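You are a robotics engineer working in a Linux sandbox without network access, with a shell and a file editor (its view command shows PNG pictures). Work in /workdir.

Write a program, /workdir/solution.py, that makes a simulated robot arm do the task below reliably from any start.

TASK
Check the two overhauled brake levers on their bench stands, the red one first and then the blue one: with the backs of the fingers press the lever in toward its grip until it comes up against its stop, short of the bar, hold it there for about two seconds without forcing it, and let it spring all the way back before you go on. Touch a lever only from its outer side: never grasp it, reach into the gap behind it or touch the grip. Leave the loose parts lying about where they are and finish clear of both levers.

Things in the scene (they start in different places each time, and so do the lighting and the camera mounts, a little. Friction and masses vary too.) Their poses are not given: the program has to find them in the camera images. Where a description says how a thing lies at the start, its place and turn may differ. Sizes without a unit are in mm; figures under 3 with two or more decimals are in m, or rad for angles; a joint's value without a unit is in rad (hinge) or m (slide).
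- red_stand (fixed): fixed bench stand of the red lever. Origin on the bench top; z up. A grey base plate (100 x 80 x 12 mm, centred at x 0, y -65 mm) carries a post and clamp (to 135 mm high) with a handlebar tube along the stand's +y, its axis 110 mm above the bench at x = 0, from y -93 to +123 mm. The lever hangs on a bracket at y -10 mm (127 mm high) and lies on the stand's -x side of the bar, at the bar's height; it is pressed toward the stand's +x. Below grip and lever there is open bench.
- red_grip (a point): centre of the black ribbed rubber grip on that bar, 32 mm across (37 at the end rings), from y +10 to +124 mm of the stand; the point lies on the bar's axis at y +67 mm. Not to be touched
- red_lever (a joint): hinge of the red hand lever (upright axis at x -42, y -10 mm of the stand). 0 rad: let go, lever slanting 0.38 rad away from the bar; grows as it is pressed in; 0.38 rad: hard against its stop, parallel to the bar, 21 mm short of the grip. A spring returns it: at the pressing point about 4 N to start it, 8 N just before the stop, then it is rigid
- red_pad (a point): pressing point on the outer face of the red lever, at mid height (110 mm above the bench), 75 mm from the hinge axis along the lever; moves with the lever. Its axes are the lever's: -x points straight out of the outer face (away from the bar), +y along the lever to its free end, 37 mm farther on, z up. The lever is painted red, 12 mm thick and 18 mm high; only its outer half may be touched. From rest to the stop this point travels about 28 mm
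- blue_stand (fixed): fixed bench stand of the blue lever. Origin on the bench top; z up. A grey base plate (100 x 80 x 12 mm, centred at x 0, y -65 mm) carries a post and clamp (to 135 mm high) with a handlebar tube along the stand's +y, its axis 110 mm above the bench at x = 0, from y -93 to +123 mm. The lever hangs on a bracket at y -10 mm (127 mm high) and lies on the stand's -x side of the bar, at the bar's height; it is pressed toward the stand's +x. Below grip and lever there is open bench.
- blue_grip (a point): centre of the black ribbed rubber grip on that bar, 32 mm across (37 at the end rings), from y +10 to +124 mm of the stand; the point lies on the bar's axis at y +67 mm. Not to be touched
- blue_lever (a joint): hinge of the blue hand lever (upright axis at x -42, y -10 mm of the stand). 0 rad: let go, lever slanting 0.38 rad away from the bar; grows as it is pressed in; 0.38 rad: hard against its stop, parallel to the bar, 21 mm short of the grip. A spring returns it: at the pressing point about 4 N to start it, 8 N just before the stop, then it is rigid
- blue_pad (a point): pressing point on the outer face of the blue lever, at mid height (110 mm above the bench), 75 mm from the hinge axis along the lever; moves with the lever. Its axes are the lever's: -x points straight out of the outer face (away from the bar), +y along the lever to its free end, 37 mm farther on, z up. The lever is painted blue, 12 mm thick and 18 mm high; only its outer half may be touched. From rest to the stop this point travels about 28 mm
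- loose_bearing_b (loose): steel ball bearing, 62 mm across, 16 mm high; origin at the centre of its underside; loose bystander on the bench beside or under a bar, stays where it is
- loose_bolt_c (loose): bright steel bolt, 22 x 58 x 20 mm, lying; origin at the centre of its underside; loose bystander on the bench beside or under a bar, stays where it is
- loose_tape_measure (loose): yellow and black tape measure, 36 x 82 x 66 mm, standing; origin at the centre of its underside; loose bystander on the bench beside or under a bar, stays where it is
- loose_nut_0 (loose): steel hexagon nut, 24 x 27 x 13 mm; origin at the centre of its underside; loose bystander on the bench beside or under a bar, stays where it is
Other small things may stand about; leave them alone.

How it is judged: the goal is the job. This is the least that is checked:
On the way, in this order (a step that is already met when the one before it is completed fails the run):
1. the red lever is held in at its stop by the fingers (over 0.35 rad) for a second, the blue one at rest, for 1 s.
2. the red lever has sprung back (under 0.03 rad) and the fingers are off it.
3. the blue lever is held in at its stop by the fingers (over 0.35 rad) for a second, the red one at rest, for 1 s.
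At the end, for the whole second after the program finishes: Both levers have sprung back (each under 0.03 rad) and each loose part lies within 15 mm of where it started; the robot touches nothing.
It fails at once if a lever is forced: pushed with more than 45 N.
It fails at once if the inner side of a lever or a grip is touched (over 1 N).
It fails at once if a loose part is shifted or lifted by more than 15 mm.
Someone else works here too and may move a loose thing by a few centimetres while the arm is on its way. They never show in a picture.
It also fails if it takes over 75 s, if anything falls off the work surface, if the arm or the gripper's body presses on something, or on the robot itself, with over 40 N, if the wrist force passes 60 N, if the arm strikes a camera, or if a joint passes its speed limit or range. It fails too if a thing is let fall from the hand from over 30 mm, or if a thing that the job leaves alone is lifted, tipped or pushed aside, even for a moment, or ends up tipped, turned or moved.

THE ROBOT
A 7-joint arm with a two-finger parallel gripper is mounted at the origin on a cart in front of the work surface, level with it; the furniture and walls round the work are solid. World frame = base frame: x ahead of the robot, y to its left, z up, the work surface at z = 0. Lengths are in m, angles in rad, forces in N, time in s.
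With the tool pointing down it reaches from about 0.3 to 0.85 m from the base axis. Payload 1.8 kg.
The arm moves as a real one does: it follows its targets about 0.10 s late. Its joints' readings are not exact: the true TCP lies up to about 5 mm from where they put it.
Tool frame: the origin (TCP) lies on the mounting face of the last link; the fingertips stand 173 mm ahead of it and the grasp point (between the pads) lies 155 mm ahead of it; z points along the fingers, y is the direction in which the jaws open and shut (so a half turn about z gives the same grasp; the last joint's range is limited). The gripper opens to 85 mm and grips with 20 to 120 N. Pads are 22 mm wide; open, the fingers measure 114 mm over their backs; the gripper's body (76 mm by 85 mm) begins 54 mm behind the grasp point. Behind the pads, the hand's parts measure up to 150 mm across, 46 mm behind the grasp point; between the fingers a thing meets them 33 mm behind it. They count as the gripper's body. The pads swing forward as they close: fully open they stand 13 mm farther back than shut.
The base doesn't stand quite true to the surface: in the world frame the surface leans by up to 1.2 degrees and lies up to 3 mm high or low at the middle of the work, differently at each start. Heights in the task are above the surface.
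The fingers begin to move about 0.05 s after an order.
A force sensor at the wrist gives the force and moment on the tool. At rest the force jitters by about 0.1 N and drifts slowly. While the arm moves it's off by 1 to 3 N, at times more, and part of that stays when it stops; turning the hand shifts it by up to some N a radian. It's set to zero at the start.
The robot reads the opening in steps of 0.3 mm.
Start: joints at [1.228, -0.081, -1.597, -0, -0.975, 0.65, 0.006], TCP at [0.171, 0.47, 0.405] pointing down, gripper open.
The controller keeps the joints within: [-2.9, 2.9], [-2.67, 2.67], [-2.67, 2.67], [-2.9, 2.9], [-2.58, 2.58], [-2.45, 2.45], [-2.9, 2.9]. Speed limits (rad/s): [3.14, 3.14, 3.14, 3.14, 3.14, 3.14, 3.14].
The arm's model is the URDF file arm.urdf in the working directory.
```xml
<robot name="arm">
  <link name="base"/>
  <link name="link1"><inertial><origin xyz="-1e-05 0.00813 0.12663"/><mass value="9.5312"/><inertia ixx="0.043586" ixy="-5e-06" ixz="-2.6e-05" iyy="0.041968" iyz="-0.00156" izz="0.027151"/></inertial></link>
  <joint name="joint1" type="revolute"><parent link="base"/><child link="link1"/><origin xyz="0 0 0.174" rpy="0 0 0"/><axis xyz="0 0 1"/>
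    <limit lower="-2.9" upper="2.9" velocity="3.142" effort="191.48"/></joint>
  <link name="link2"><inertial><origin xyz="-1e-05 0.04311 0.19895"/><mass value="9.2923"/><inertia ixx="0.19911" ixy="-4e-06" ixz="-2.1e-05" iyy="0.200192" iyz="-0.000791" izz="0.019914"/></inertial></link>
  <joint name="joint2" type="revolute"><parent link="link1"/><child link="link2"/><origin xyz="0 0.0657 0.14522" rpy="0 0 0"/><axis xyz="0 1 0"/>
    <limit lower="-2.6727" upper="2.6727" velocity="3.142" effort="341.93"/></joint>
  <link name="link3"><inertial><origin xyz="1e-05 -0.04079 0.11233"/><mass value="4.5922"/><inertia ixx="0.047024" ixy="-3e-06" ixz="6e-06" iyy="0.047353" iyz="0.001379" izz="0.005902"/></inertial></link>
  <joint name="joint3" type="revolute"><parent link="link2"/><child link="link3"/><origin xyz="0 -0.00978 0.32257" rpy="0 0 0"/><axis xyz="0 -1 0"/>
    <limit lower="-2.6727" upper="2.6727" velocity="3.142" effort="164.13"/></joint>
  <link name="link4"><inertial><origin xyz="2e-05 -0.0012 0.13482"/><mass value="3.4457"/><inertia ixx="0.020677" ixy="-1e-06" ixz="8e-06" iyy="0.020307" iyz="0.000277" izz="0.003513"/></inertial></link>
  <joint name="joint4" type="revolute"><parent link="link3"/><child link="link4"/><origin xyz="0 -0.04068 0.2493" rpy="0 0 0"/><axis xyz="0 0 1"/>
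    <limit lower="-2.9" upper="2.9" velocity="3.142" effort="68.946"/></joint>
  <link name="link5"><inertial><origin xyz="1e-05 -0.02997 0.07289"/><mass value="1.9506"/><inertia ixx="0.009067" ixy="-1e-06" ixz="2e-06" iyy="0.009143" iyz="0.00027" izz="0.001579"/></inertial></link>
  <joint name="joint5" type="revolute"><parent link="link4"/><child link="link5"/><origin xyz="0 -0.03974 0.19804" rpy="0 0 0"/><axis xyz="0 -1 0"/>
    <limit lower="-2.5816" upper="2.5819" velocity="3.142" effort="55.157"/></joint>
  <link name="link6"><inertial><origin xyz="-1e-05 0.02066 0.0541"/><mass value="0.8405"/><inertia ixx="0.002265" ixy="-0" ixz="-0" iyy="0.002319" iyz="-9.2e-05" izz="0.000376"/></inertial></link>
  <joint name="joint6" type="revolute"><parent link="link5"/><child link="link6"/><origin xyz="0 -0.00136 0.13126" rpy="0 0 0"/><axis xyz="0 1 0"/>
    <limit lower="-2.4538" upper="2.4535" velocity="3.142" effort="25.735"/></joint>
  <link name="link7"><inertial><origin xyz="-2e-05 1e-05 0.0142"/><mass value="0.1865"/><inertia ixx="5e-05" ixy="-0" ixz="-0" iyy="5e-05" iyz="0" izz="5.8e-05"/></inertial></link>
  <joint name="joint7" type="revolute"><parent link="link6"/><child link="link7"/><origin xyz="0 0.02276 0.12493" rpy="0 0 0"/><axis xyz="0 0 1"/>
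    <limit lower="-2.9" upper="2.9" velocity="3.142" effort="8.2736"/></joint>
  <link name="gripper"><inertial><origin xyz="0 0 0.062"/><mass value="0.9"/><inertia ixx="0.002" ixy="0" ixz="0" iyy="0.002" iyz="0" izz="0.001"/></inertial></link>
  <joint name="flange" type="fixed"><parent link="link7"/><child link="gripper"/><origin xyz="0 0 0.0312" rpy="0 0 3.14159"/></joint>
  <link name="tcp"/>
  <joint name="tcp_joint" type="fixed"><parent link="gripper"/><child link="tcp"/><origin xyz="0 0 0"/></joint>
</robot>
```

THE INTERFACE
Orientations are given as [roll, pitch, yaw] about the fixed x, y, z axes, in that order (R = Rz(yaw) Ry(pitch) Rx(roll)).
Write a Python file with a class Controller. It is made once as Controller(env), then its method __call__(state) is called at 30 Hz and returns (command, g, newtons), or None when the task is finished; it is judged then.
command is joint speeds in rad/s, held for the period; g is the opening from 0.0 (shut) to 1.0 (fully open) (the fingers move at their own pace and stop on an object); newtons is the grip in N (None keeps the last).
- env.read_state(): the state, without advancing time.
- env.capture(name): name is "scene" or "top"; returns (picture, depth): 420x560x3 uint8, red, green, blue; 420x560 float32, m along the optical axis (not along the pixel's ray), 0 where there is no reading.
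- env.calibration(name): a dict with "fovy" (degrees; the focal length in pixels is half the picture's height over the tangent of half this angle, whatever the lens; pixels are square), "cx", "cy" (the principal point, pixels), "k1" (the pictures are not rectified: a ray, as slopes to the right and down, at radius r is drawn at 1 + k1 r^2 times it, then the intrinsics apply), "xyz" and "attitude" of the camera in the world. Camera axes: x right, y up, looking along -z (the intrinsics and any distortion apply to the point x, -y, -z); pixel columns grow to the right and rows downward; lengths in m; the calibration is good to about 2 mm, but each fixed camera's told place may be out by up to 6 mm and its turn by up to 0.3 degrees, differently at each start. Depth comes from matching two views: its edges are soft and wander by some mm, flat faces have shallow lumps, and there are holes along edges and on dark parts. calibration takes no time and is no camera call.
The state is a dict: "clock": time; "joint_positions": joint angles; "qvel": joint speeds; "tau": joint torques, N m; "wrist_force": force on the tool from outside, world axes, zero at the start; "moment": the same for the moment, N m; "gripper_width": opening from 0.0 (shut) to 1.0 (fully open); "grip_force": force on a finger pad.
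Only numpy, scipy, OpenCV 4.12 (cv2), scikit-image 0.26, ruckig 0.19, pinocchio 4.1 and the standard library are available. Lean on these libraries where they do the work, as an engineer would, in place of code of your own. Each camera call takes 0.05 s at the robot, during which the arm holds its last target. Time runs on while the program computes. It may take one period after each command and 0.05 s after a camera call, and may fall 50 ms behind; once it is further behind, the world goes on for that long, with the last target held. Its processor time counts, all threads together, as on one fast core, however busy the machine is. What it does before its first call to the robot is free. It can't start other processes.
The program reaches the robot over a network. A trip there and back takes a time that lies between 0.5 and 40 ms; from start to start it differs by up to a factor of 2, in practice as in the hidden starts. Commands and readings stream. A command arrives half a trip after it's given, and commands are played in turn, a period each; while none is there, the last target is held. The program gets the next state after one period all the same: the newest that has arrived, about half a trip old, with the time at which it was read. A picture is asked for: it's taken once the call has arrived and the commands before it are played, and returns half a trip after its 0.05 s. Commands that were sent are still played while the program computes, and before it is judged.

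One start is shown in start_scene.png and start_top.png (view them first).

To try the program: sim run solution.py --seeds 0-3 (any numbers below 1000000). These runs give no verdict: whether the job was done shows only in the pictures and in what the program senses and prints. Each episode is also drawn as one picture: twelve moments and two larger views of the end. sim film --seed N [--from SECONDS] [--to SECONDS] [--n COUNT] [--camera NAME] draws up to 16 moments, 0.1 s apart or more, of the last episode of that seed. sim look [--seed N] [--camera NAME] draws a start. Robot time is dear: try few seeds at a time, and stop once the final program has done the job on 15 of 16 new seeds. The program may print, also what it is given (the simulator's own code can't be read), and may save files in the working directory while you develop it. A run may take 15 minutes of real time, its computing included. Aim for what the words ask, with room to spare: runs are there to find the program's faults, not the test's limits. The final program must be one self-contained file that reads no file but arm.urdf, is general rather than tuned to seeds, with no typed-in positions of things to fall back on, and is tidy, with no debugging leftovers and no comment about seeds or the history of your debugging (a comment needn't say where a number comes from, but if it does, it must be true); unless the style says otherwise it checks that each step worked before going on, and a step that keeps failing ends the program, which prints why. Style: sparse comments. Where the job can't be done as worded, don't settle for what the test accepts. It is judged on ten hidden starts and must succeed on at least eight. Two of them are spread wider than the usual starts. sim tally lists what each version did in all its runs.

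View /workdir/start_scene.png

View /workdir/start_top.png

```bash
cd /workdir; ls -la; sim --help; nproc; python -V
```

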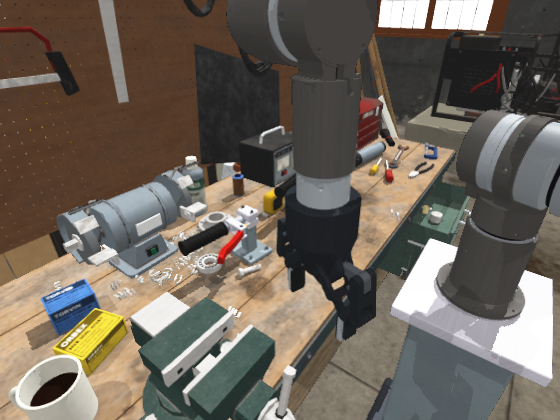

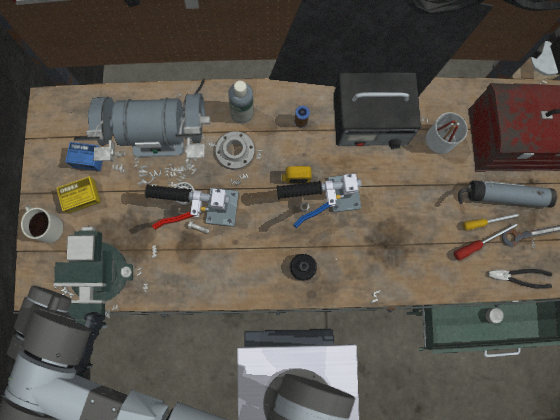

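```text
total 712
drwxr-xr-x  3 agent agent   4096 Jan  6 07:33 .
drwxr-xr-x 23 root  root    4096 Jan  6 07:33 ..
-rw-r--r--  1 agent agent   3490 Jan  1  1970 arm.urdf
drwxr-xr-x  2 agent agent   4096 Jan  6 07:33 pics
-rw-r--r--  1 agent agent 336035 Jan  1  1970 start_scene.png
-rw-r--r--  1 agent agent 371964 Jan  1  1970 start_top.png
usage: sim [-h] {run,look,film,tally} ...

positional arguments:
  {run,look,film,tally}

options:
  -h, --help            show this help message and exit
4
Python 3.13.15
```

```bash
cd /workdir; for c in run look film tally; do sim $c --help; done; ls pics; cat > grab.py <<'E'
import numpy as np, pickle, time, os
class Controller:
    def __init__(s, env):
        d={}
        for n in ("top","scene"):
            d[n]=[env.capture(n) for _ in range(3)]; d[n+'_cal']=env.calibration(n)
        d['state']=env.read_state()
        os.makedirs('data',exist_ok=True)
        pickle.dump(d,open(f'data/{time.time_ns()}_{os.getpid()}.pkl','wb'))
        print(d['top_cal'],d['scene_cal'],d['state'])
    def __call__(s,st): return None
E
sim run grab.py --seeds 0-7; ls data
```

```text
usage: sim run [-h] [--seeds SEEDS] [--film] program

positional arguments:
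  program

options:
  -h, --help     show this help message and exit
  --seeds SEEDS
  --film
usage: sim look [-h] [--seed SEED] [--camera CAMERA]

options:
  -h, --help       show this help message and exit
  --seed SEED
  --camera CAMERA
usage: sim film [-h] [--seed SEED] [--from START] [--to STOP] [--n N]
                [--camera CAMERA]

options:
  -h, --help       show this help message and exit
  --seed SEED
  --from START
  --to STOP
  --n N
  --camera CAMERA
usage: sim tally [-h] [program]

positional arguments:
  program

options:
  -h, --help  show this help message and exit
seed 0: ran (1.68 s)
  peaks (forces smoothed over 0.04 s; joint_speed as a share of its limit): {'wrist_N': 0.82, 'joint_speed': 0.01}
  printed:
    {'fovy': 43.98244521996945, 'cx': 274.43663872167195, 'cy': 206.42594951511754, 'k1': -0.15847655894938825, 'xyz': array([0.25902051, 0.05789475, 1.38547612]), 'attitude': array([ 0.18894808,  0.00869651, -1.56821767])} {'fovy': 65.30665660328667, 'cx': 284.96546330673976, 'cy': 201.87275895888865, 'k1': -0.02510062394213068, 'xyz': array([0.02809638, 0.7066766 , 0.5305691 ]), 'attitude': array([ 1.06867134,  0.02835992, -2.56962267])} {'clock': 0.375, 'joint_positions': array([ 1.22823465e+00, -7.57128321e-02, -1.60899550e+00,  1.30891698e-03,
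           -9.77168174e-01,  6.50291501e-01,  6.18429831e-03]), 'qvel': array([-0.00185459,  0.00930384, -0.01492164,  0.00068583, -0.00533578,
            0.00364833, -0.00094302]), 'tau': array([-5.54047531e-02, -3.42539952e+01,  3.68887708e+01, -1.74479982e+00,
            2.12905220e+00,  9.28152213e-02, -1.38319318e-02]), 'wrist_force': array([-0.5351228 ,  0.35646073,  0.74015414]), 'moment': array([-0.00181232,  0.01277055,  0.00333239]), 'grip_force': 0.0, 'gripper_width': 1.0008196721311475}
seed 1: ran (1.7 s)
  peaks (forces smoothed over 0.04 s; joint_speed as a share of its limit): {'wrist_N': 0.85, 'joint_speed': 0.01}
  printed:
    {'fovy': 43.98244521996945, 'cx': 274.43663872167195, 'cy': 206.42594951511754, 'k1': -0.15847655894938825, 'xyz': array([0.28116897, 0.06413733, 1.38171503]), 'attitude': array([ 0.14830227, -0.00504054, -1.5897873 ])} {'fovy': 65.30665660328667, 'cx': 284.96546330673976, 'cy': 201.87275895888865, 'k1': -0.02510062394213068, 'xyz': array([0.05280106, 0.73150203, 0.529637  ]), 'attitude': array([ 1.06390113, -0.00977591, -2.52249931])} {'clock': 0.3917, 'joint_positions': array([ 1.22832692e+00, -7.56724658e-02, -1.60929895e+00,  1.40245598e-03,
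           -9.77395598e-01,  6.50483463e-01,  6.18389592e-03]), 'qvel': array([-0.00148712,  0.00911296, -0.01520422,  0.0027972 , -0.00562327,
            0.00408845, -0.0001507 ]), 'tau': array([-5.75013422e-01, -3.34440521e+01,  3.69568767e+01, -1.83925574e+00,
            2.14113525e+00,  3.01622427e-02,  3.14636371e-04]), 'wrist_force': array([-0.27685769, -0.1010386 ,  0.03225611]), 'moment': array([-0.00186529,  0.00412921,  0.0056895 ]), 'grip_force': 0.0, 'gripper_width': 1.0008196721311475}
seed 2: ran (1.72 s)
  peaks (forces smoothed over 0.04 s; joint_speed as a share of its limit): {'wrist_N': 0.12, 'joint_speed': 0.0}
  printed:
    {'fovy': 43.98244521996945, 'cx': 274.43663872167195, 'cy': 206.42594951511754, 'k1': -0.15847655894938825, 'xyz': array([0.23964044, 0.0355887 , 1.40536804]), 'attitude': array([ 0.18746   ,  0.0220964 , -1.59974621])} {'fovy': 65.30665660328667, 'cx': 284.96546330673976, 'cy': 201.87275895888865, 'k1': -0.02510062394213068, 'xyz': array([0.02137514, 0.70485561, 0.53584462]), 'attitude': array([ 1.05869471,  0.00859174, -2.53604392])} {'clock': 0.4083, 'joint_positions': array([ 1.22813297e+00, -7.54694625e-02, -1.59714055e+00,  1.34170271e-03,
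           -9.77365614e-01,  6.50347304e-01,  6.20505198e-03]), 'qvel': array([ 1.72168057e-04,  1.41331016e-03,  5.51224582e-04,  3.67473328e-05,
           -3.31825014e-04, -1.75257503e-03, -2.19211202e-04]), 'tau': array([ 1.02132910e-01, -3.48056067e+01,  4.69003834e+01, -1.72852192e+00,
            2.18817063e+00,  1.67441651e-02,  1.11373998e-02]), 'wrist_force': array([-0.13753369,  0.02550823, -0.13321551]), 'moment': array([0.0027688 , 0.00441872, 0.00017596]), 'grip_force': 0.0, 'gripper_width': 1.0008196721311475}
seed 3: ran (1.75 s)
  peaks (forces smoothed over 0.04 s; joint_speed as a share of its limit): {'wrist_N': 0.78, 'joint_speed': 0.01}
  printed:
    {'fovy': 43.98244521996945, 'cx': 274.43663872167195, 'cy': 206.42594951511754, 'k1': -0.15847655894938825, 'xyz': array([0.2320776 , 0.04662394, 1.39455883]), 'attitude': array([ 0.1916064 ,  0.01086789, -1.58297099])} {'fovy': 65.30665660328667, 'cx': 284.96546330673976, 'cy': 201.87275895888865, 'k1': -0.02510062394213068, 'xyz': array([0.02230546, 0.72087285, 0.52548419]), 'attitude': array([ 1.08185924e+00, -1.07925878e-03, -2.52104235e+00])} {'clock': 0.4417, 'joint_positions': array([ 1.22798315e+00, -7.52305674e-02, -1.60964074e+00,  1.36977674e-03,
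           -9.77350406e-01,  6.50383896e-01,  6.19422991e-03]), 'qvel': array([-0.00011284, -0.0035422 ,  0.00297194,  0.00015617,  0.0017983 ,
           -0.00247307, -0.00062714]), 'tau': array([ 6.84951934e-01, -3.43831335e+01,  3.68532598e+01, -1.63186789e+00,
            2.08005403e+00,  6.07582309e-02, -1.38189848e-02]), 'wrist_force': array([ 0.04553554, -0.07493122, -0.55386402]), 'moment': array([-1.65178954e-02,  6.52981202e-03, -3.22111463e-05]), 'grip_force': 0.0, 'gripper_width': 1.0008196721311475}
seed 4: ran (1.7 s)
  peaks (forces smoothed over 0.04 s; joint_speed as a share of its limit): {'wrist_N': 0.13, 'joint_speed': 0.0}
  printed:
    {'fovy': 43.98244521996945, 'cx': 274.43663872167195, 'cy': 206.42594951511754, 'k1': -0.15847655894938825, 'xyz': array([0.27668656, 0.06569189, 1.38033228]), 'attitude': array([ 0.17957297, -0.00701022, -1.6032181 ])} {'fovy': 65.30665660328667, 'cx': 284.96546330673976, 'cy': 201.87275895888865, 'k1': -0.02510062394213068, 'xyz': array([0.04574342, 0.73666306, 0.55066344]), 'attitude': array([ 1.05592681, -0.01919326, -2.53841225])} {'clock': 0.3917, 'joint_positions': array([ 1.22832520e+00, -7.56226736e-02, -1.59713596e+00,  1.39613823e-03,
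           -9.77408475e-01,  6.50539705e-01,  6.22582729e-03]), 'qvel': array([-9.81151026e-05,  3.37876034e-04,  3.41540345e-04, -4.89189603e-04,
           -1.06594017e-03,  4.35207319e-04,  2.35163039e-04]), 'tau': array([-4.06201737e-01, -3.36495217e+01,  4.69980390e+01, -1.79466831e+00,
            2.28971766e+00, -4.21578181e-03,  1.44409517e-02]), 'wrist_force': array([-0.23399252, -0.13696912, -0.0789513 ]), 'moment': array([0.00492769, 0.00490874, 0.00680498]), 'grip_force': 0.0, 'gripper_width': 1.0008196721311475}
seed 5: ran (1.68 s)
  peaks (forces smoothed over 0.04 s; joint_speed as a share of its limit): {'wrist_N': 0.89, 'joint_speed': 0.01}
  printed:
    {'fovy': 43.98244521996945, 'cx': 274.43663872167195, 'cy': 206.42594951511754, 'k1': -0.15847655894938825, 'xyz': array([0.23545034, 0.03688354, 1.40385549]), 'attitude': array([ 0.19579656,  0.01664229, -1.59040209])} {'fovy': 65.30665660328667, 'cx': 284.96546330673976, 'cy': 201.87275895888865, 'k1': -0.02510062394213068, 'xyz': array([0.03501048, 0.73114529, 0.53270919]), 'attitude': array([ 1.09587379,  0.02024601, -2.52251313])} {'clock': 0.375, 'joint_positions': array([ 1.22825288e+00, -7.56429780e-02, -1.60898694e+00,  1.36748985e-03,
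           -9.77142658e-01,  6.50255867e-01,  6.20576225e-03]), 'qvel': array([-0.00127249,  0.00976307, -0.01634169,  0.00134323, -0.00492496,
            0.0054636 , -0.00057538]), 'tau': array([-3.36100056e-02, -3.45480311e+01,  3.68178220e+01, -1.76785091e+00,
            2.06873942e+00,  1.30020504e-01,  1.88050502e-02]), 'wrist_force': array([0.15035368, 0.16600181, 0.39155036]), 'moment': array([ 0.00045146,  0.00584386, -0.00131958]), 'grip_force': 0.0, 'gripper_width': 1.0008196721311475}
seed 6: ran (1.7 s)
  peaks (forces smoothed over 0.04 s; joint_speed as a share of its limit): {'wrist_N': 0.83, 'joint_speed': 0.01}
  printed:
    {'fovy': 43.98244521996945, 'cx': 274.43663872167195, 'cy': 206.42594951511754, 'k1': -0.15847655894938825, 'xyz': array([0.26278812, 0.03739383, 1.41144059]), 'attitude': array([ 0.16657819,  0.00445624, -1.54725559])} {'fovy': 65.30665660328667, 'cx': 284.96546330673976, 'cy': 201.87275895888865, 'k1': -0.02510062394213068, 'xyz': array([0.05351739, 0.73849405, 0.55692111]), 'attitude': array([ 1.06771782,  0.01027876, -2.55374373])} {'clock': 0.3917, 'joint_positions': array([ 1.22834174e+00, -7.56052954e-02, -1.60929674e+00,  1.39224160e-03,
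           -9.77301332e-01,  6.50434591e-01,  6.21655762e-03]), 'qvel': array([-0.00184971,  0.0105538 , -0.01711937,  0.00169181, -0.00508623,
            0.00184823, -0.00051936]), 'tau': array([-4.57530682e-01, -3.36862752e+01,  3.69760445e+01, -1.79918834e+00,
            2.16402991e+00,  7.77060534e-02, -1.23349166e-02]), 'wrist_force': array([ 0.08820987, -0.06049889, -0.27951613]), 'moment': array([-0.00412427,  0.00636862,  0.00776938]), 'grip_force': 0.0, 'gripper_width': 1.0008196721311475}
seed 7: ran (1.69 s)
  peaks (forces smoothed over 0.04 s; joint_speed as a share of its limit): {'wrist_N': 0.86, 'joint_speed': 0.01}
  printed:
    {'fovy': 43.98244521996945, 'cx': 274.43663872167195, 'cy': 206.42594951511754, 'k1': -0.15847655894938825, 'xyz': array([0.2467548 , 0.04922842, 1.37405988]), 'attitude': array([ 0.18215199, -0.00845836, -1.58649718])} {'fovy': 65.30665660328667, 'cx': 284.96546330673976, 'cy': 201.87275895888865, 'k1': -0.02510062394213068, 'xyz': array([0.00909468, 0.71073795, 0.52498868]), 'attitude': array([ 1.1071407 ,  0.02814963, -2.52409842])} {'clock': 0.3833, 'joint_positions': array([ 1.22815178e+00, -7.55164877e-02, -1.60907006e+00,  1.31758442e-03,
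           -9.77178300e-01,  6.50216158e-01,  6.15816448e-03]), 'qvel': array([-0.00221786,  0.00976205, -0.01698516,  0.00206823, -0.00608799,
            0.00318591,  0.00019968]), 'tau': array([ 3.06569415e-01, -3.46885635e+01,  3.68232809e+01, -1.68075373e+00,
            2.06136028e+00,  9.39514154e-02, -2.57933443e-02]), 'wrist_force': array([-0.08907294,  0.08704694, -0.10429796]), 'moment': array([0.00433735, 0.01291866, 0.00092798]), 'grip_force': 0.0, 'gripper_width': 1.0008196721311475}
8 run
1799220830067143798_936.pkl
1799220830462111219_933.pkl
1799220830579909334_934.pkl
1799220830730779301_935.pkl
1799220845500808955_981.pkl
1799220845641848519_978.pkl
1799220845965679240_975.pkl
1799220848116012643_984.pkl
```

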